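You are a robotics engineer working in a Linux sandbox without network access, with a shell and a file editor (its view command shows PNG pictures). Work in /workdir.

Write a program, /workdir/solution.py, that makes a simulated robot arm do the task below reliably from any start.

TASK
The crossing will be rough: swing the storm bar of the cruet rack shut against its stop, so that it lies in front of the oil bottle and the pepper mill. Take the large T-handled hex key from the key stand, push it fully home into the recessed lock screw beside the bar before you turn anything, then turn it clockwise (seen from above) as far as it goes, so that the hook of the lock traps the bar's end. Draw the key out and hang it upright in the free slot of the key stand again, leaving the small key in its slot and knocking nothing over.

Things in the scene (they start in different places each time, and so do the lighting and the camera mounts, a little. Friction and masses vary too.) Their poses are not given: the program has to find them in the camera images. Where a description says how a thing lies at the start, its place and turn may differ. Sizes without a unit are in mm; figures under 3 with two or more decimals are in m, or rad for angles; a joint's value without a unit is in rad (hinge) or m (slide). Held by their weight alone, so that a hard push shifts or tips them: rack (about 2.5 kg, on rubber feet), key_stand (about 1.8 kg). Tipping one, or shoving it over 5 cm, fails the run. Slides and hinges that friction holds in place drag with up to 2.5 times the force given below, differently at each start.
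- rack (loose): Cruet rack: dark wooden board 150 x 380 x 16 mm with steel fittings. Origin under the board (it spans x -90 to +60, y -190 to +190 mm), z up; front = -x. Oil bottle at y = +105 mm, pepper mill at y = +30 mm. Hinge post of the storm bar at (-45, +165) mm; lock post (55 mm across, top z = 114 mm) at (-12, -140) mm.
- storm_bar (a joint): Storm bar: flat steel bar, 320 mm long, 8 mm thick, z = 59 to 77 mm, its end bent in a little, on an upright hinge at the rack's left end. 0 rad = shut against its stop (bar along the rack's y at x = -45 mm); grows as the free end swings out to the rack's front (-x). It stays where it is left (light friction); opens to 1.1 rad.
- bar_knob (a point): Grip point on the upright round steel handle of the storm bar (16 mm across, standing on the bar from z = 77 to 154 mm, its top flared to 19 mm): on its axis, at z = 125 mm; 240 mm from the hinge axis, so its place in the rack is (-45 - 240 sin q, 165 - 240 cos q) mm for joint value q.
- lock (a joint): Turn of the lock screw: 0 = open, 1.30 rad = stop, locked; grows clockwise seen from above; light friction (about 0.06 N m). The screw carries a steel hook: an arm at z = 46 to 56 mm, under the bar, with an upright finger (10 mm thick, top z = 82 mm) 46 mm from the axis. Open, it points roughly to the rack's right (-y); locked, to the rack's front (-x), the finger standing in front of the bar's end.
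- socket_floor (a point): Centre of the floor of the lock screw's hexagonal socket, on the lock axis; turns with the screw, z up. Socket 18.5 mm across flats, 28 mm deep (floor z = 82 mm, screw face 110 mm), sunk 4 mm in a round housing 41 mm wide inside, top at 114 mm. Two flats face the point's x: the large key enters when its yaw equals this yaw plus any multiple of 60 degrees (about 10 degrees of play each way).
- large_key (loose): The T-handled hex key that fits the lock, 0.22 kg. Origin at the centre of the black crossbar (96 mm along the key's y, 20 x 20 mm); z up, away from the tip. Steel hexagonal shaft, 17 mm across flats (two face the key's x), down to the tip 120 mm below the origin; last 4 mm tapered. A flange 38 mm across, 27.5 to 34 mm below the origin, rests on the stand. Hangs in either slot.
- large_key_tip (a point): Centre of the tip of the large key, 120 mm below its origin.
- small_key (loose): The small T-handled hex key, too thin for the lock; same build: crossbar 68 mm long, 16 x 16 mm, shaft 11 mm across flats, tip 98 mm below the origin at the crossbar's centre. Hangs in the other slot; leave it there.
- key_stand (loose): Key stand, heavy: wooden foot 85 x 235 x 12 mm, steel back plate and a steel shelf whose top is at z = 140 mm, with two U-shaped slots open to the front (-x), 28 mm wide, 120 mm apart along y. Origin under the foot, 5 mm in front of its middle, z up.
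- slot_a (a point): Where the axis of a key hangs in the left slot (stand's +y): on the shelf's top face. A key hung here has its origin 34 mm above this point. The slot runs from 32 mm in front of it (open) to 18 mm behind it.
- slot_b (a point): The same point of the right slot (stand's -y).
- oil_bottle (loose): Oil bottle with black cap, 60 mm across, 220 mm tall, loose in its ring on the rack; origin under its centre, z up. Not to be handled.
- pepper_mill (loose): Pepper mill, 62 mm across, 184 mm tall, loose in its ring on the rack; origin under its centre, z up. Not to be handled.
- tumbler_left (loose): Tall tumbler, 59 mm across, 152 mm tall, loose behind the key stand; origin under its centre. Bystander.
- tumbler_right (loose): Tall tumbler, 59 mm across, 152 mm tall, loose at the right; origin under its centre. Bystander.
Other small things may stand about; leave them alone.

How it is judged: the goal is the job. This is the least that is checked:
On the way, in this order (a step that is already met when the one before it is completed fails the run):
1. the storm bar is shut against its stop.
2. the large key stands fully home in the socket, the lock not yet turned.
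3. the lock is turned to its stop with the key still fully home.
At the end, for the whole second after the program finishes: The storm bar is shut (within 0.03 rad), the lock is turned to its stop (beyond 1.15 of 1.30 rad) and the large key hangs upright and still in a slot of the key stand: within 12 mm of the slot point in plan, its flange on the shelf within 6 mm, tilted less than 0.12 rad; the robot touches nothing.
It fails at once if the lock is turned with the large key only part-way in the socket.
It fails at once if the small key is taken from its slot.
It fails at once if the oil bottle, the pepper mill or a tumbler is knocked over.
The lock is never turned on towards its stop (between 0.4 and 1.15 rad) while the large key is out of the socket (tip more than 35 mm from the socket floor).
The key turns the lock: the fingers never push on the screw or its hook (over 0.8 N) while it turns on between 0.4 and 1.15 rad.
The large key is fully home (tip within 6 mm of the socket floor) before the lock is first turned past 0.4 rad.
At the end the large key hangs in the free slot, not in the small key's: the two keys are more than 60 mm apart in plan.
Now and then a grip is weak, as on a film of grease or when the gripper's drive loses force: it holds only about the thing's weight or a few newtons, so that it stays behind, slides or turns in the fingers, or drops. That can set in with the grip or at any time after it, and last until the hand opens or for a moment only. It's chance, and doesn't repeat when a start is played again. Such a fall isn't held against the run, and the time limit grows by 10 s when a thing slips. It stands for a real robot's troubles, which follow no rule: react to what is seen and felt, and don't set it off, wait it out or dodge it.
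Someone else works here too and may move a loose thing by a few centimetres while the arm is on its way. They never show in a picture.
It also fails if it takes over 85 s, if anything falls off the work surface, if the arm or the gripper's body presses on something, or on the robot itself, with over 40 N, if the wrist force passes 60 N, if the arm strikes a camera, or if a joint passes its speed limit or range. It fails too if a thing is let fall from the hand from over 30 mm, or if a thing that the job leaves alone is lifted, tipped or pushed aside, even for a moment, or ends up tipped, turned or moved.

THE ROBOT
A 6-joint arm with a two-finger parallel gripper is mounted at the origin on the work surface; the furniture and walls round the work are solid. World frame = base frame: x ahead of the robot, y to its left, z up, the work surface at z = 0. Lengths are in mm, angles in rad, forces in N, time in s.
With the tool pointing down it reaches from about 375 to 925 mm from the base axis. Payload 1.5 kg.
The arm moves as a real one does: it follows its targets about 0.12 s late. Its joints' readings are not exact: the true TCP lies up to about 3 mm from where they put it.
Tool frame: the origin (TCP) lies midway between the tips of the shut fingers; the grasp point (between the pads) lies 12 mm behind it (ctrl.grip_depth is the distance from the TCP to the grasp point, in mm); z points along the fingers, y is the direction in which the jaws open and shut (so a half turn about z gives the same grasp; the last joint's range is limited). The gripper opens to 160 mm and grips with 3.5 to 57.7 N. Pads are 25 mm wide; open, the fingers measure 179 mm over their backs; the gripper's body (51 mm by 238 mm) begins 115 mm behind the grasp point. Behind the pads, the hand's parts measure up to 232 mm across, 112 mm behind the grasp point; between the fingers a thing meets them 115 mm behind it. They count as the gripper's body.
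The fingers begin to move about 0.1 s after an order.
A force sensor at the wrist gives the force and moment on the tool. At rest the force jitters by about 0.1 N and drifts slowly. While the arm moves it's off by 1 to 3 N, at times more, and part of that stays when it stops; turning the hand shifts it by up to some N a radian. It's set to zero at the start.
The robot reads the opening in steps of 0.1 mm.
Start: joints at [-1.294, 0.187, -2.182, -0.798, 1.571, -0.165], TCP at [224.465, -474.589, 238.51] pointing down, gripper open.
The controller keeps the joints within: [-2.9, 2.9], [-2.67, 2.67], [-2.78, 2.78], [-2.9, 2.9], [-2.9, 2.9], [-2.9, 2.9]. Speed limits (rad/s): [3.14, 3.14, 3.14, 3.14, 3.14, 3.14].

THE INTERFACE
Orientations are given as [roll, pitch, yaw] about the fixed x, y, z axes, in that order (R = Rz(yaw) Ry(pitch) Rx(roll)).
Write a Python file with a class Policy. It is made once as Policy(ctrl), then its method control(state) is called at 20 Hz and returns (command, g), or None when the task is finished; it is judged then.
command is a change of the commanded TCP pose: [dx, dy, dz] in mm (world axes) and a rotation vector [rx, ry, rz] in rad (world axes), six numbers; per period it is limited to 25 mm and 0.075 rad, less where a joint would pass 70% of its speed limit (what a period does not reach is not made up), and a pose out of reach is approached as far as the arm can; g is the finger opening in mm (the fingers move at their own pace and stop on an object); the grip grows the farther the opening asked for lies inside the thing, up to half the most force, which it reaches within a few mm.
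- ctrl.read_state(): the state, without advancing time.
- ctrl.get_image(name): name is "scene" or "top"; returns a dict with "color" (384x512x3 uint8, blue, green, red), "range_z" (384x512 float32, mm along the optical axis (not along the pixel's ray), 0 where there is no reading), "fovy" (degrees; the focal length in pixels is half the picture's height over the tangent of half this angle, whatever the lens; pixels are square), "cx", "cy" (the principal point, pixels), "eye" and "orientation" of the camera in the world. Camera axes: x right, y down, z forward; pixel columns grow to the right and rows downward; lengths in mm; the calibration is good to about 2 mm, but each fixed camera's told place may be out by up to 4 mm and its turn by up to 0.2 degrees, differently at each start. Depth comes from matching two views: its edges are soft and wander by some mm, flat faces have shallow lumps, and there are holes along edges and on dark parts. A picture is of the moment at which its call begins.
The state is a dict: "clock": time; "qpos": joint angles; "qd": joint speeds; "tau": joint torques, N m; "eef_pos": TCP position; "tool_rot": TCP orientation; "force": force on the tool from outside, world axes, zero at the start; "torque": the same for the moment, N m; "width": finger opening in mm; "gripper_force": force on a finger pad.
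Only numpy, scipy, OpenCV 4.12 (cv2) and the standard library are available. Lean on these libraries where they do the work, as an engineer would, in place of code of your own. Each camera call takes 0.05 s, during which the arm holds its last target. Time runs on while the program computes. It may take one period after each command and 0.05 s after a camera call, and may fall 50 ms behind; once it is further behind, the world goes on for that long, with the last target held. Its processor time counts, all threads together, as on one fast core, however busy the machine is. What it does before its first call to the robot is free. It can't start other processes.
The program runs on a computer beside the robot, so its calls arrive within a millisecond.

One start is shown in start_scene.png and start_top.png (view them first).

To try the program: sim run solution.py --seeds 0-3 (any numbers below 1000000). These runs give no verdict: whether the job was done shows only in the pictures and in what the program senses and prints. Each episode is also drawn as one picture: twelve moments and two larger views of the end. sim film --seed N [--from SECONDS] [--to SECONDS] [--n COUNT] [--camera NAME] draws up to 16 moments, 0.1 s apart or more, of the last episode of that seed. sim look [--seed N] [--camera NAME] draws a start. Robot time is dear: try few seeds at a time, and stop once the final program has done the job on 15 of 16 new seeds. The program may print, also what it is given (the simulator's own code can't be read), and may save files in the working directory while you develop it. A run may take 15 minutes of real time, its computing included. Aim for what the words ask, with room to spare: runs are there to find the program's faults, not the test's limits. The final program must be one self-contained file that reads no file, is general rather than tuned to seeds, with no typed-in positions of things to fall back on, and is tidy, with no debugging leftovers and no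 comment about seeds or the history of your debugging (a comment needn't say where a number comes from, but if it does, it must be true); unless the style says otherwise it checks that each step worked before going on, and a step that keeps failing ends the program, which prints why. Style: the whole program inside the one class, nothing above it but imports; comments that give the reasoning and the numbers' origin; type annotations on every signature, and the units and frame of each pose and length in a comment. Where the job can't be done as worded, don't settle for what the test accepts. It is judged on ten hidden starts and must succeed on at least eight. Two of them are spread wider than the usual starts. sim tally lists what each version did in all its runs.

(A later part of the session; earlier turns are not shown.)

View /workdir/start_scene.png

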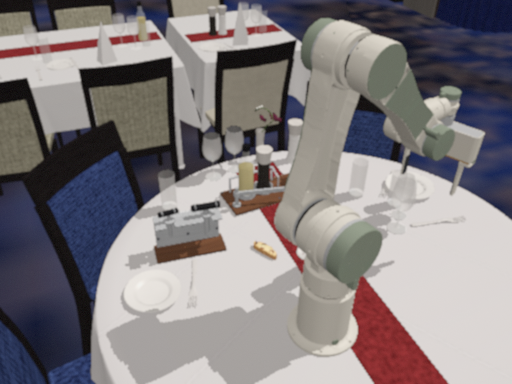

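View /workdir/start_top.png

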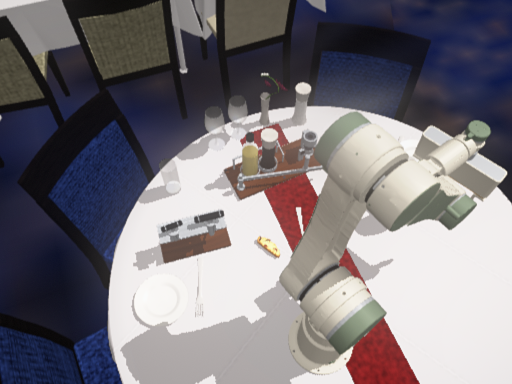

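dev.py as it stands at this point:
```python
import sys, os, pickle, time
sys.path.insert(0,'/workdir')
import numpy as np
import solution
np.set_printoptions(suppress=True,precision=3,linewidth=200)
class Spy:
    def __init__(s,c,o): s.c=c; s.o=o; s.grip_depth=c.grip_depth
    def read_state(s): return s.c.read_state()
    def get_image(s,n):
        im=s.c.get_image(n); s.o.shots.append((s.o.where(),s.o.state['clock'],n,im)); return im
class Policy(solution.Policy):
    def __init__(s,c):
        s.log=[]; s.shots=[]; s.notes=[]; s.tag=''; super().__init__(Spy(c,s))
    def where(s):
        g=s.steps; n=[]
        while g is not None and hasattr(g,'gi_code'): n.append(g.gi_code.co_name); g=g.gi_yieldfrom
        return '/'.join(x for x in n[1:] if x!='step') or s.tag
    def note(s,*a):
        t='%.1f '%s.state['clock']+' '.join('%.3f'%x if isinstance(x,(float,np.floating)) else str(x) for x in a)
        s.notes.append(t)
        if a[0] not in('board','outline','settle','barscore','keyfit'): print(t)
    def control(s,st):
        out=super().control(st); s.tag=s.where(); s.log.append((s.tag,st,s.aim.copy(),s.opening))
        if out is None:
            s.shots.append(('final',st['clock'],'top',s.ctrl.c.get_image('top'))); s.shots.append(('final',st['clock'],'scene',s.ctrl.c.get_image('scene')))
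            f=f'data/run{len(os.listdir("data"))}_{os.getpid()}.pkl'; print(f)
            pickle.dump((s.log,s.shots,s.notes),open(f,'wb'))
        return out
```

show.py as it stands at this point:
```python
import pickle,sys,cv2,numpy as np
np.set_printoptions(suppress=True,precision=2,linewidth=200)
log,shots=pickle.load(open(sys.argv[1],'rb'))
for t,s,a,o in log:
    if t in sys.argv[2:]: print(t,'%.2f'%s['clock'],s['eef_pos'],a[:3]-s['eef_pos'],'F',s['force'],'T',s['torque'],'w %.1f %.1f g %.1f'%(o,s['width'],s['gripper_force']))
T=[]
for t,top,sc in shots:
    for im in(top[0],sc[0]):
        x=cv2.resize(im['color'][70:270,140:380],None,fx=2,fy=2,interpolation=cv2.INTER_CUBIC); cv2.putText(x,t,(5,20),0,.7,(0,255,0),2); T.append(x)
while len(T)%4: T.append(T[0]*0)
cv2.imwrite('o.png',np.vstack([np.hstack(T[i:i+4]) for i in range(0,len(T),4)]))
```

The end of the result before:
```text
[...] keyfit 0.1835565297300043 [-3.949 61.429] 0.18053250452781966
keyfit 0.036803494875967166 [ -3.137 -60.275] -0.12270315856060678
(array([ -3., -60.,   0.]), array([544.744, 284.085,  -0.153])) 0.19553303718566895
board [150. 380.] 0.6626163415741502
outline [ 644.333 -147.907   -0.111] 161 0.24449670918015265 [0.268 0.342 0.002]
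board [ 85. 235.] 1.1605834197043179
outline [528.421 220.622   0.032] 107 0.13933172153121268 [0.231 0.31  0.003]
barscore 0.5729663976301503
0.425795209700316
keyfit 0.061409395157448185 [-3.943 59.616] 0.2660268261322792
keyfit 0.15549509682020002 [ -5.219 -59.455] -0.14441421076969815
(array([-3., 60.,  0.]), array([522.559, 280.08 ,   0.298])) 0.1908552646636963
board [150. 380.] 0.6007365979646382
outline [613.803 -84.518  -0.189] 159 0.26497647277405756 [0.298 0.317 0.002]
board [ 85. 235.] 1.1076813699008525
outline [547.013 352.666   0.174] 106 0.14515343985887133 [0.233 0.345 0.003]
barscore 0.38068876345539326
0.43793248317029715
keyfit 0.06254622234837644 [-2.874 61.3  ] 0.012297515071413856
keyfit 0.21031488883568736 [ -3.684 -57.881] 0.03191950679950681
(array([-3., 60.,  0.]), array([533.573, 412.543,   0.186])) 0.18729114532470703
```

```bash
cd /workdir; sim run dev.py --seeds 0-1
```

```text
seed 0: ran (28.84 s, 0.19 s of it while the program computed)
  peaks (forces smoothed over 0.04 s; joint_speed as a share of its limit): {'wrist_N': 15.09, 'joint_speed': 0.62}
  printed:
    1.1 survey [ 670.365 -137.559   -0.198] [463.117 215.051  -0.198] 0.397
    9.8 shift [-2.636  4.216  0.   ]
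    13.7 bar True 0.517
    16.4 key [468.625 279.182  -0.241] [-3. 60.  0.] [460.481 219.268  -0.198]
    22.4 insert [ 628.37  -268.231  245.      -0.722    0.   ] [ 667.73  -133.343   -0.198]
    24.6 pressed 110.456
    27.4 home 106.712 [ -3.866  -1.097 207.731] 0.078
    Stopped at 27.4 s: not home
    data/run5_1372.pkl
seed 1: ran (48.89 s, 0.24 s of it while the program computed)
  peaks (forces smoothed over 0.04 s; joint_speed as a share of its limit): {'wrist_N': 16.39, 'joint_speed': 0.66}
  printed:
    1.1 survey [610.482 -77.348   0.18 ] [549.727 344.215  -0.031] 0.491
    9.9 shift [ 3.747 -2.931  0.   ]
    14.1 bar True 0.526
    16.6 key [548.558 281.057  -0.153] [ -3. -60.   0.] [553.473 341.284  -0.031]
    22.6 insert [ 627.484 -220.166  245.      -1.391    0.   ] [614.229 -80.279   0.18 ]
    26.1 pressed 83.353
    26.1 home 83.353 [  0.955  -1.812 184.395] 1.047
    34.1 turned 3.150 0.244 [-191.613 -187.043  184.472] 20.453
    45.9 hung [313.384  28.812 101.39 ] [-235.252 -252.592  101.39 ]
    47.3 end [-3. 60.  0.] [551.402 402.762   0.165]
    data/run6_1373.pkl
seed 0 drawn, picture: /workdir/pics/film_7_0.png
seed 1 drawn, picture: /workdir/pics/film_7_1.png
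2 run
```

```bash
cd /workdir; cat > show.py <<'E'
import pickle,sys,glob,numpy as np
np.set_printoptions(suppress=True,precision=2,linewidth=200,floatmode='fixed')
log,shots,notes=pickle.load(open(glob.glob(f'data/run{sys.argv[1]}_*')[0],'rb'))
if len(sys.argv)<3: print('\n'.join(notes)); sys.exit()
k=int(sys.argv[4]) if len(sys.argv)>4 else 1
for t,s,a,o in [l for l in log if float(sys.argv[2])<=l[1]['clock']<=float(sys.argv[3])][::k]:
    print(t[-14:],'%.2f'%s['clock'],s['eef_pos'].round(1),a[:3]-s['eef_pos'],'y%.3f %.3f'%(a[3],s['tool_rot'][2]),'F',s['force'],'T',s['torque'],'w %.1f g %.1f'%(s['width'],s['gripper_force']))
E
python3 show.py 5 23.4 27.5 2; python3 show.py 6 23.4 32 2
```

View /workdir/pics/film_7_1.png

```text
sert_key/press 23.44 [ 628.80 -269.80  228.40] [-0.45  1.61 -4.41] y-0.722 -0.722 F [-0.75  0.52 -2.00] T [ 0.01  0.02 -0.00] w 19.9 g 28.8
sert_key/press 23.54 [ 628.80 -269.80  226.40] [-0.46  1.61 -4.41] y-0.722 -0.722 F [-0.40  0.38 -1.89] T [ 0.03  0.01 -0.00] w 19.9 g 28.8
sert_key/press 23.64 [ 628.80 -269.80  224.40] [-0.45  1.61 -4.41] y-0.722 -0.722 F [-0.79  0.00 -2.06] T [0.03 0.03 0.00] w 19.9 g 28.8
sert_key/press 23.74 [ 628.80 -269.80  222.40] [-0.50  1.58 -4.41] y-0.722 -0.722 F [-0.54  0.23 -2.09] T [0.02 0.02 0.01] w 19.9 g 28.8
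sert_key/press 23.84 [ 628.80 -269.80  220.40] [-0.49  1.58 -4.41] y-0.722 -0.722 F [-0.33  0.20 -1.94] T [0.01 0.02 0.00] w 19.9 g 28.8
sert_key/press 23.94 [ 628.80 -269.80  218.40] [-0.47  1.57 -4.41] y-0.722 -0.722 F [-0.15  0.42 -1.92] T [ 0.03  0.03 -0.00] w 19.9 g 28.8
sert_key/press 24.04 [ 628.80 -269.80  216.40] [-0.48  1.57 -4.42] y-0.722 -0.722 F [-0.62  0.34 -2.30] T [ 0.03  0.01 -0.00] w 19.9 g 28.8
sert_key/press 24.14 [ 628.80 -269.80  214.40] [-0.48  1.57 -4.41] y-0.722 -0.722 F [-0.50  0.27 -1.92] T [0.01 0.02 0.02] w 19.9 g 28.8
sert_key/press 24.24 [ 628.80 -269.80  212.40] [-0.48  1.57 -4.41] y-0.722 -0.722 F [-0.08  0.07 -1.76] T [0.02 0.01 0.00] w 19.9 g 28.8
sert_key/press 24.34 [ 629.60 -270.30  211.80] [-1.56  2.11 -3.97] y-0.722 -0.722 F [-2.73  1.05  5.15] T [ 0.43  0.78 -0.00] w 19.9 g 28.8
sert_key/press 24.44 [ 630.00 -270.50  211.50] [-2.63  2.68 -3.38] y-0.722 -0.722 F [-3.91  1.95  8.60] T [ 0.66  1.17 -0.00] w 19.9 g 28.8
sert_key/press 24.54 [ 629.90 -270.40  211.50] [-3.21  2.95 -2.88] y-0.722 -0.722 F [-3.75  2.09  9.47] T [ 0.62  1.13 -0.01] w 19.9 g 28.8
sert_key/press 24.64 [ 629.30 -270.20  211.50] [-3.10  2.99 -2.61] y-0.697 -0.722 F [-2.61  1.65  7.43] T [0.43 0.68 0.01] w 19.9 g 28.8
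sert_key/press 24.74 [ 628.70 -269.90  211.60] [-2.68  2.78 -2.68] y-0.647 -0.712 F [-1.80  0.45  5.12] T [0.15 0.23 0.01] w 19.9 g 28.8
sert_key/press 24.84 [ 628.20 -269.70  211.70] [-2.28  2.64 -2.79] y-0.597 -0.674 F [-0.25  0.30  4.04] T [ 0.00  0.06 -0.01] w 19.9 g 28.8
sert_key/press 24.94 [ 628.00 -269.80  211.60] [-2.05  2.67 -2.86] y-0.547 -0.627 F [-0.84  0.48  3.96] T [-0.01  0.13 -0.00] w 19.9 g 28.8
sert_key/press 25.04 [ 627.90 -269.90  211.60] [-2.04  2.72 -2.89] y-0.497 -0.577 F [-1.41 -0.01  4.28] T [0.01 0.25 0.00] w 19.9 g 28.8
sert_key/press 25.14 [ 627.80 -270.00  211.60] [-2.11  2.81 -2.89] y-0.447 -0.527 F [-1.82  0.03  5.19] T [0.05 0.35 0.00] w 19.9 g 28.8
sert_key/press 25.24 [ 627.70 -270.10  211.60] [-2.23  2.84 -2.82] y-0.397 -0.477 F [-1.75 -0.41  5.85] T [0.05 0.41 0.00] w 19.9 g 28.8
sert_key/press 25.34 [ 627.50 -270.20  211.60] [-2.33  2.91 -2.79] y-0.347 -0.428 F [-2.44  0.28  5.40] T [ 0.01  0.41 -0.01] w 19.9 g 28.8
sert_key/press 25.44 [ 627.30 -270.20  211.60] [-2.33  2.95 -2.81] y-0.297 -0.378 F [-1.98  0.27  4.99] T [-0.01  0.37 -0.01] w 19.9 g 28.8
sert_key/press 25.54 [ 627.10 -270.30  211.70] [-2.22  2.96 -2.83] y-0.247 -0.328 F [-1.71 -0.16  4.93] T [-0.04  0.31 -0.00] w 19.9 g 28.8
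sert_key/press 25.64 [ 626.80 -270.30  211.70] [-2.19  2.95 -2.85] y-0.197 -0.278 F [-2.05  0.09  4.81] T [-0.05  0.31  0.00] w 19.9 g 28.8
sert_key/press 25.74 [ 626.70 -270.40  211.70] [-2.31  2.96 -2.81] y-0.147 -0.228 F [-2.01  0.15  5.33] T [-0.07  0.33 -0.00] w 19.9 g 28.8
sert_key/press 25.84 [ 626.40 -270.50  211.70] [-2.31  2.93 -2.82] y-0.097 -0.178 F [-1.93 -0.29  4.95] T [-0.09  0.29  0.00] w 19.9 g 28.8
sert_key/press 25.94 [ 626.20 -270.50  211.70] [-2.25  2.89 -2.84] y-0.047 -0.128 F [-1.60 -0.47  4.81] T [-0.08  0.26  0.01] w 19.9 g 28.8
sert_key/press 26.04 [ 625.90 -270.60  211.70] [-2.32  2.83 -2.83] y0.003 -0.078 F [-2.01 -0.57  5.03] T [-0.06  0.26 -0.00] w 19.9 g 28.8
sert_key/press 26.14 [ 625.70 -270.60  211.70] [-2.32  2.73 -2.87] y0.053 -0.028 F [-1.53 -0.59  4.12] T [-0.06  0.26  0.00] w 19.9 g 28.8
sert_key/press 26.24 [ 625.50 -270.70  211.70] [-2.43  2.68 -2.90] y0.103 0.023 F [-2.24 -0.28  4.96] T [0.00 0.23 0.02] w 19.9 g 28.8
sert_key/press 26.34 [ 625.30 -270.80  211.60] [-2.45  2.64 -2.91] y0.153 0.073 F [-1.70 -0.42  4.58] T [0.04 0.18 0.02] w 19.9 g 28.8
sert_key/press 26.44 [ 625.10 -270.80  211.60] [-2.39  2.53 -2.89] y0.203 0.123 F [-1.48 -0.45  4.68] T [ 0.06  0.14 -0.01] w 19.9 g 28.8
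sert_key/press 26.54 [ 625.00 -270.80  211.50] [-2.36  2.52 -2.87] y0.253 0.173 F [-1.42  0.19  4.36] T [0.11 0.10 0.00] w 19.9 g 28.8
sert_key/press 26.64 [ 624.80 -270.80  211.50] [-2.42  2.46 -2.86] y0.303 0.223 F [-1.57  0.25  4.32] T [0.12 0.07 0.00] w 19.9 g 28.8
sert_key/press 26.74 [ 624.70 -270.70  211.40] [-2.42  2.38 -2.85] y0.353 0.273 F [-1.55 -0.28  4.12] T [0.14 0.02 0.01] w 19.9 g 28.8
sert_key/press 26.84 [ 623.90 -269.40  209.70] [-1.67  0.97 -2.56] y0.403 0.323 F [-1.23  0.38 -1.66] T [ 0.35 -0.39  0.03] w 19.9 g 28.8
sert_key/press 26.94 [ 623.70 -269.00  209.40] [-1.43  0.61 -3.62] y0.403 0.373 F [-0.60  1.04 -0.58] T [ 0.48 -0.30  0.03] w 19.9 g 28.8
sert_key/press 27.04 [ 624.00 -269.00  208.50] [-1.73  0.67 -4.19] y0.403 0.397 F [-0.07  0.56 -0.02] T [ 0.48 -0.45  0.02] w 19.9 g 28.8
sert_key/press 27.14 [ 624.50 -269.30  208.00] [-2.28  1.10 -3.82] y0.403 0.402 F [-1.15  1.89  4.70] T [ 0.91 -0.03  0.00] w 19.9 g 28.8
sert_key/press 27.24 [ 624.80 -269.40  207.80] [-2.86  1.78 -3.34] y0.403 0.403 F [-1.91  3.08  7.93] T [ 1.17  0.23 -0.00] w 19.9 g 28.8
sert_key/press 27.34 [ 624.70 -269.40  207.70] [-3.06  2.26 -2.98] y0.403 0.403 F [-1.70  2.91  8.52] T [ 1.15  0.21 -0.00] w 19.9 g 28.8
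sert_key/press 27.44 [ 624.50 -269.30  207.70] [-2.95  2.42 -2.80] y0.403 0.403 F [-1.32  2.53  8.04] T [1.00 0.01 0.01] w 19.9 g 28.8
sert_key/press 23.43 [ 627.90 -221.70  232.40] [-0.45  1.59 -4.40] y-1.391 -1.391 F [-0.01  0.33 -2.57] T [0.02 0.00 0.01] w 19.9 g 28.8
sert_key/press 23.53 [ 627.90 -221.80  230.40] [-0.45  1.61 -4.41] y-1.391 -1.391 F [-0.02  0.13 -2.72] T [ 0.00 -0.02 -0.01] w 19.9 g 28.8
sert_key/press 23.63 [ 627.90 -221.80  228.40] [-0.45  1.61 -4.41] y-1.391 -1.391 F [-0.30 -0.04 -2.68] T [ 0.01 -0.00 -0.00] w 19.9 g 28.8
sert_key/press 23.73 [ 627.90 -221.80  226.40] [-0.46  1.61 -4.41] y-1.391 -1.391 F [-0.25  0.05 -2.81] T [ 0.01 -0.00 -0.00] w 19.9 g 28.8
sert_key/press 23.83 [ 627.90 -221.80  224.40] [-0.46  1.61 -4.41] y-1.391 -1.391 F [ 0.19 -0.29 -2.45] T [ 0.02 -0.01  0.01] w 19.9 g 28.8
sert_key/press 23.93 [ 628.00 -221.80  222.40] [-0.46  1.61 -4.42] y-1.391 -1.391 F [ 0.03  0.08 -2.77] T [ 0.02 -0.01  0.02] w 19.9 g 28.8
sert_key/press 24.03 [ 628.00 -221.80  220.40] [-0.47  1.60 -4.42] y-1.391 -1.391 F [ 0.16  0.14 -2.69] T [ 0.01 -0.00 -0.00] w 19.9 g 28.8
sert_key/press 24.13 [ 628.00 -221.80  218.40] [-0.47  1.60 -4.42] y-1.391 -1.391 F [-0.34  0.11 -2.38] T [ 0.01 -0.01  0.01] w 19.9 g 28.8
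sert_key/press 24.23 [ 628.00 -221.70  216.40] [-0.47  1.60 -4.42] y-1.391 -1.391 F [-0.19  0.18 -2.46] T [0.00 0.01 0.01] w 19.9 g 28.8
sert_key/press 24.33 [ 628.00 -221.80  214.40] [-0.47  1.60 -4.42] y-1.391 -1.391 F [-0.02 -0.20 -2.51] T [0.01 0.00 0.01] w 19.9 g 28.8
sert_key/press 24.43 [ 628.00 -221.80  212.40] [-0.47  1.60 -4.42] y-1.391 -1.391 F [-0.28  0.04 -2.68] T [ 0.00  0.02 -0.00] w 19.9 g 28.8
sert_key/press 24.53 [ 628.00 -221.80  210.40] [-0.47  1.60 -4.42] y-1.391 -1.391 F [ 0.01  0.20 -2.74] T [ 0.01  0.00 -0.00] w 19.9 g 28.8
sert_key/press 24.63 [ 628.00 -221.80  208.40] [-0.47  1.60 -4.42] y-1.391 -1.391 F [-0.00  0.16 -2.71] T [ 0.05 -0.01 -0.00] w 19.9 g 28.8
sert_key/press 24.73 [ 627.90 -221.70  206.40] [-0.45  1.55 -4.39] y-1.391 -1.391 F [ 0.07  0.40 -2.56] T [0.03 0.03 0.00] w 19.9 g 28.8
sert_key/press 24.83 [ 627.90 -221.70  204.40] [-0.45  1.55 -4.38] y-1.391 -1.391 F [-0.24  0.25 -2.68] T [ 0.05  0.03 -0.01] w 19.9 g 28.8
sert_key/press 24.93 [ 628.00 -221.70  202.40] [-0.46  1.54 -4.39] y-1.391 -1.391 F [ 0.01  0.36 -2.67] T [ 0.07  0.03 -0.00] w 19.9 g 28.8
sert_key/press 25.03 [ 628.00 -221.70  200.40] [-0.46  1.53 -4.38] y-1.391 -1.391 F [ 0.07  0.17 -2.65] T [0.07 0.04 0.00] w 19.9 g 28.8
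sert_key/press 25.13 [ 628.00 -221.70  198.40] [-0.46  1.54 -4.39] y-1.391 -1.391 F [-0.02  0.58 -2.38] T [0.07 0.06 0.00] w 19.9 g 28.8
sert_key/press 25.23 [ 628.00 -221.70  196.40] [-0.47  1.53 -4.39] y-1.391 -1.391 F [-0.28  0.35 -2.36] T [0.08 0.04 0.00] w 19.9 g 28.8
sert_key/press 25.33 [ 628.00 -221.70  194.40] [-0.47  1.53 -4.39] y-1.391 -1.391 F [-0.17  0.40 -2.54] T [0.08 0.05 0.00] w 19.9 g 28.8
sert_key/press 25.43 [ 628.00 -221.70  192.40] [-0.48  1.52 -4.40] y-1.391 -1.391 F [-0.21  0.24 -2.19] T [ 0.11  0.05 -0.00] w 19.9 g 28.8
sert_key/press 25.53 [ 628.00 -221.70  190.40] [-0.48  1.52 -4.39] y-1.391 -1.391 F [-0.01  0.23 -2.87] T [ 0.11  0.04 -0.01] w 19.9 g 28.8
sert_key/press 25.63 [ 628.00 -221.70  188.40] [-0.48  1.51 -4.39] y-1.391 -1.391 F [-0.27  0.08 -2.49] T [0.11 0.07 0.01] w 19.9 g 28.8
sert_key/press 25.73 [ 628.00 -221.70  186.40] [-0.49  1.51 -4.40] y-1.391 -1.391 F [ 0.05  0.17 -2.50] T [ 0.08  0.07 -0.00] w 19.9 g 28.8
sert_key/press 25.83 [ 628.10 -221.70  184.50] [-0.73  1.69 -3.61] y-1.391 -1.391 F [-1.68  1.31  2.59] T [0.29 0.40 0.01] w 19.9 g 28.8
sert_key/press 25.93 [ 629.00 -222.20  184.40] [-2.38  2.64 -3.34] y-1.391 -1.391 F [-4.19  2.61  8.03] T [ 0.76  1.46 -0.02] w 19.9 g 28.9
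sert_key/press 26.03 [ 629.00 -222.30  184.40] [-3.29  3.16 -2.85] y-1.391 -1.391 F [-4.52  2.36  9.79] T [ 0.79  1.52 -0.02] w 19.9 g 28.9
turn_lock 26.13 [ 628.40 -222.00  184.40] [-3.44  3.22 -2.35] y-1.431 -1.391 F [-3.20  1.49  7.43] T [ 0.55  0.98 -0.00] w 19.9 g 28.8
turn_lock 26.23 [ 627.60 -221.50  184.50] [-2.77  2.80 -2.11] y-1.511 -1.406 F [0.27 0.17 3.04] T [0.14 0.01 0.04] w 19.9 g 28.8
turn_lock 26.33 [ 626.90 -221.30  184.60] [-2.01  2.59 -2.08] y-1.591 -1.467 F [0.47 0.15 1.31] T [-0.01 -0.11 -0.00] w 19.9 g 28.8
turn_lock 26.43 [ 626.80 -221.20  184.60] [-1.83  2.53 -2.05] y-1.671 -1.543 F [-0.27 -0.40  0.84] T [ 0.02  0.02 -0.01] w 19.9 g 28.8
turn_lock 26.53 [ 626.80 -221.20  184.60] [-1.88  2.48 -2.07] y-1.751 -1.622 F [-0.20 -0.67  0.52] T [-0.03 -0.14  0.00] w 19.9 g 28.8
turn_lock 26.63 [ 626.80 -221.30  184.60] [-1.85  2.56 -2.08] y-1.831 -1.701 F [-0.11 -0.50  0.70] T [-0.10 -0.16  0.13] w 19.9 g 28.8
turn_lock 26.73 [ 626.70 -221.30  184.60] [-1.84  2.54 -2.04] y-1.911 -1.781 F [-0.65 -0.81  1.18] T [-0.09 -0.10  0.15] w 19.9 g 28.8
turn_lock 26.83 [ 626.70 -221.40  184.60] [-1.86  2.56 -1.99] y-1.991 -1.861 F [-0.96 -0.13  1.23] T [-0.09 -0.02  0.13] w 19.9 g 28.8
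turn_lock 26.93 [ 626.70 -221.40  184.60] [-1.88  2.58 -1.91] y-2.071 -1.941 F [-1.06 -0.07  1.64] T [-0.05  0.07  0.14] w 19.9 g 28.8
turn_lock 27.03 [ 626.60 -221.40  184.60] [-1.89  2.59 -1.86] y-2.151 -2.021 F [-1.00  0.30  1.37] T [-0.08  0.09  0.13] w 19.9 g 28.8
turn_lock 27.13 [ 626.40 -221.50  184.60] [-1.85  2.55 -1.85] y-2.231 -2.101 F [-0.86 -0.61  0.69] T [-0.06  0.05  0.15] w 19.9 g 28.8
turn_lock 27.23 [ 626.30 -221.50  184.60] [-1.84  2.53 -1.86] y-2.311 -2.181 F [-0.86 -0.04  0.71] T [-0.06  0.05  0.13] w 19.9 g 28.8
turn_lock 27.33 [ 626.20 -221.50  184.60] [-1.83  2.52 -1.87] y-2.391 -2.261 F [-0.78 -0.11  0.73] T [-0.05  0.06  0.15] w 19.9 g 28.8
turn_lock 27.43 [ 626.10 -221.50  184.60] [-1.84  2.53 -1.85] y-2.471 -2.341 F [-1.25  0.02  0.69] T [-0.04  0.06  0.14] w 19.9 g 28.8
turn_lock 27.53 [ 626.00 -221.50  184.60] [-1.83  2.50 -1.82] y-2.551 -2.421 F [-0.96  0.01  1.03] T [-0.03  0.05  0.12] w 19.9 g 28.8
turn_lock 27.63 [ 625.90 -221.50  184.60] [-1.79  2.49 -1.82] y-2.606 -2.501 F [-0.83 -0.00  0.43] T [-0.05  0.01  0.12] w 19.9 g 28.8
turn_lock 27.73 [ 625.70 -221.50  184.60] [-1.78  2.45 -1.81] y-2.636 -2.571 F [-1.15  0.08  0.46] T [-0.03 -0.00  0.12] w 19.9 g 28.8
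turn_lock 27.83 [ 625.70 -221.40  184.60] [-1.77  2.44 -1.80] y-2.666 -2.613 F [-0.73  0.21  0.64] T [-0.05 -0.03  0.13] w 19.9 g 28.8
turn_lock 27.93 [ 625.60 -221.40  184.60] [-1.69  2.43 -1.83] y-2.696 -2.645 F [-0.70  0.30  0.46] T [-0.07 -0.10  0.13] w 19.9 g 28.8
turn_lock 28.03 [ 625.50 -221.40  184.60] [-1.65  2.42 -1.84] y-2.726 -2.676 F [-0.47  0.25  0.68] T [-0.06 -0.09  0.13] w 19.9 g 28.8
turn_lock 28.13 [ 625.50 -221.40  184.60] [-1.64  2.41 -1.82] y-2.756 -2.706 F [-0.47  0.46  0.92] T [-0.04 -0.06  0.13] w 19.9 g 28.8
turn_lock 28.23 [ 625.50 -221.40  184.60] [-1.61  2.40 -1.82] y-2.786 -2.737 F [-0.44  0.05  0.51] T [-0.05 -0.09  0.12] w 19.9 g 28.8
turn_lock 28.33 [ 625.40 -221.30  184.60] [-1.50  2.36 -1.86] y-2.816 -2.767 F [-0.14 -0.32  0.21] T [-0.11 -0.17  0.13] w 19.9 g 28.8
turn_lock 28.43 [ 625.30 -221.30  184.60] [-1.40  2.27 -1.91] y-2.846 -2.797 F [-0.45 -0.51  0.00] T [-0.18 -0.28  0.12] w 19.9 g 28.8
turn_lock 28.53 [ 625.20 -221.30  184.60] [-1.34  2.24 -1.92] y-2.876 -2.827 F [-0.04 -0.23  0.61] T [-0.20 -0.32  0.13] w 19.9 g 28.8
turn_lock 28.63 [ 625.10 -221.30  184.60] [-1.27  2.19 -1.94] y-2.906 -2.857 F [-0.11 -0.41  0.44] T [-0.24 -0.36  0.13] w 19.9 g 28.8
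turn_lock 28.73 [ 625.10 -221.20  184.60] [-1.23  2.17 -1.95] y-2.936 -2.888 F [-0.00 -0.24  0.66] T [-0.28 -0.40  0.13] w 19.9 g 28.8
turn_lock 28.83 [ 625.00 -221.20  184.60] [-1.14  2.11 -1.91] y-2.966 -2.918 F [ 0.19 -0.12  0.86] T [-0.29 -0.42  0.13] w 19.9 g 28.8
turn_lock 28.93 [ 625.00 -221.20  184.60] [-1.07  2.05 -1.85] y-2.996 -2.948 F [ 0.23 -0.29  1.21] T [-0.32 -0.43  0.13] w 19.9 g 28.8
turn_lock 29.03 [ 625.00 -221.20  184.50] [-0.99  2.02 -1.75] y-3.026 -2.977 F [ 0.48 -0.29  1.74] T [-0.30 -0.44  0.20] w 19.9 g 28.8
turn_lock 29.13 [ 624.90 -221.10  184.50] [-0.88  1.95 -1.66] y-3.056 -3.007 F [ 0.36 -0.22  1.41] T [-0.34 -0.50  0.25] w 19.9 g 28.8
turn_lock 29.23 [ 624.80 -221.10  184.50] [-0.81  1.90 -1.58] y-3.086 -3.037 F [ 0.20 -0.47  1.35] T [-0.35 -0.52  0.30] w 19.9 g 28.8
turn_lock 29.33 [ 624.80 -221.10  184.50] [-0.72  1.79 -1.50] y-3.116 -3.067 F [ 0.13 -0.89  1.46] T [-0.38 -0.56  0.32] w 19.9 g 28.8
turn_lock 29.43 [ 624.70 -221.00  184.50] [-0.60  1.69 -1.39] y-3.146 -3.097 F [ 0.50 -0.24  1.80] T [-0.38 -0.51  0.33] w 19.9 g 28.8
turn_lock 29.53 [ 624.60 -221.00  184.50] [-0.45  1.61 -1.25] y-3.176 -3.127 F [ 0.88 -0.46  1.91] T [-0.38 -0.57  0.32] w 19.9 g 28.8
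turn_lock 29.63 [ 624.60 -220.90  184.50] [-0.21  1.43 -1.13] y-3.206 3.125 F [ 1.13 -0.76  2.00] T [-0.43 -0.62  0.28] w 19.9 g 28.8
turn_lock 29.73 [ 624.60 -220.90  184.50] [-0.09  1.37 -1.03] y-3.236 3.095 F [ 0.59 -0.22  1.61] T [-0.40 -0.65  0.27] w 19.9 g 28.8
turn_lock 29.83 [ 624.60 -221.00  184.50] [-0.06  1.37 -0.98] y-3.266 3.064 F [ 0.68 -0.17  1.21] T [-0.37 -0.64  0.22] w 19.9 g 28.8
turn_lock 29.93 [ 624.60 -220.90  184.50] [ 0.01  1.33 -0.96] y-3.296 3.034 F [ 0.66 -0.19  0.90] T [-0.33 -0.62  0.16] w 19.9 g 28.8
turn_lock 30.03 [ 624.60 -220.90  184.60] [ 0.07  1.30 -0.97] y-3.326 3.004 F [ 0.60 -0.01  0.64] T [-0.32 -0.60  0.13] w 19.9 g 28.8
turn_lock 30.13 [ 624.70 -220.90  184.60] [ 0.08  1.29 -1.00] y-3.356 2.974 F [0.58 0.36 0.06] T [-0.30 -0.57  0.07] w 19.9 g 28.8
turn_lock 30.23 [ 624.70 -220.90  184.60] [ 0.08  1.30 -1.08] y-3.386 2.944 F [0.41 0.58 0.04] T [-0.25 -0.54  0.04] w 19.9 g 28.8
turn_lock 30.33 [ 624.70 -221.10  184.60] [ 0.18  1.63 -1.12] y-3.416 2.919 F [0.50 1.99 0.46] T [-0.02 -0.49  0.01] w 19.9 g 28.8
turn_lock 30.43 [ 623.60 -223.30  184.50] [ 1.52  5.27 -0.78] y-3.446 2.905 F [1.52 8.47 3.73] T [ 2.15 -0.60 -0.09] w 19.9 g 28.9
turn_lock 30.53 [ 621.40 -226.00  184.50] [ 4.11  9.59 -0.41] y-3.476 2.892 F [ 1.55 14.21  5.52] T [ 3.90 -0.91 -0.07] w 19.9 g 29.1
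turn_lock 30.63 [ 618.00 -230.70  184.80] [ 8.08 15.88 -0.12] y-3.506 2.879 F [ 1.95 15.55  5.81] T [ 4.20 -0.99 -0.07] w 20.0 g 29.2
turn_lock 30.73 [ 612.80 -239.30  185.00] [13.93 26.08 -0.15] y-3.536 2.864 F [ 2.53 10.93  1.14] T [ 2.71 -1.34 -0.12] w 20.0 g 29.1
turn_lock 30.83 [ 607.90 -247.20  185.00] [19.34 35.53 -0.20] y-3.566 2.849 F [2.48 8.44 0.25] T [ 2.18 -1.24 -0.14] w 20.0 g 28.9
turn_lock 30.93 [ 604.40 -252.10  185.00] [23.75 42.05 -0.29] y-3.596 2.835 F [ 4.14 10.69 -0.31] T [ 2.50 -1.49 -0.14] w 19.9 g 28.9
turn_lock 31.03 [ 600.10 -258.30  185.00] [28.84 49.83 -0.34] y-3.626 2.821 F [ 3.08 10.50  0.03] T [ 2.33 -1.31 -0.12] w 19.9 g 28.8
turn_lock 31.13 [ 596.00 -264.60  185.00] [33.81 57.79 -0.39] y-3.656 2.807 F [ 3.32 10.10  0.07] T [ 2.17 -1.27 -0.14] w 19.9 g 28.8
turn_lock 31.23 [ 592.00 -270.40  185.00] [38.65 65.10 -0.42] y-3.686 2.793 F [ 3.56 10.72  0.64] T [ 2.19 -1.34 -0.13] w 19.9 g 28.8
turn_lock 31.33 [ 587.70 -276.30  185.00] [43.84 72.65 -0.45] y-3.716 2.779 F [ 3.58 10.35  0.16] T [ 2.05 -1.32 -0.13] w 19.9 g 28.8
turn_lock 31.43 [ 583.20 -282.30  185.00] [49.13 80.25 -0.44] y-3.746 2.765 F [3.57 9.86 0.98] T [ 1.92 -1.26 -0.12] w 19.9 g 28.7
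turn_lock 31.53 [ 578.80 -288.10  185.00] [54.54 87.60 -0.51] y-3.776 2.751 F [ 4.03 10.00 -0.24] T [ 1.84 -1.28 -0.13] w 19.9 g 28.7
turn_lock 31.63 [ 574.20 -293.80  185.00] [60.14 94.91 -0.60] y-3.806 2.737 F [ 4.42  9.81 -0.36] T [ 1.75 -1.22 -0.13] w 19.9 g 28.7
turn_lock 31.73 [ 569.60 -299.40  185.00] [ 65.60 102.14  -0.65] y-3.836 2.722 F [3.52 9.37 0.62] T [ 1.67 -1.20 -0.13] w 19.9 g 28.7
turn_lock 31.83 [ 565.00 -304.90  185.00] [ 71.18 109.21  -0.66] y-3.866 2.708 F [4.20 9.73 0.42] T [ 1.68 -1.17 -0.13] w 19.9 g 28.7
turn_lock 31.93 [ 560.10 -310.30  185.00] [ 77.05 116.24  -0.69] y-3.896 2.694 F [ 4.10  9.38 -0.04] T [ 1.58 -1.15 -0.14] w 19.9 g 28.8
```

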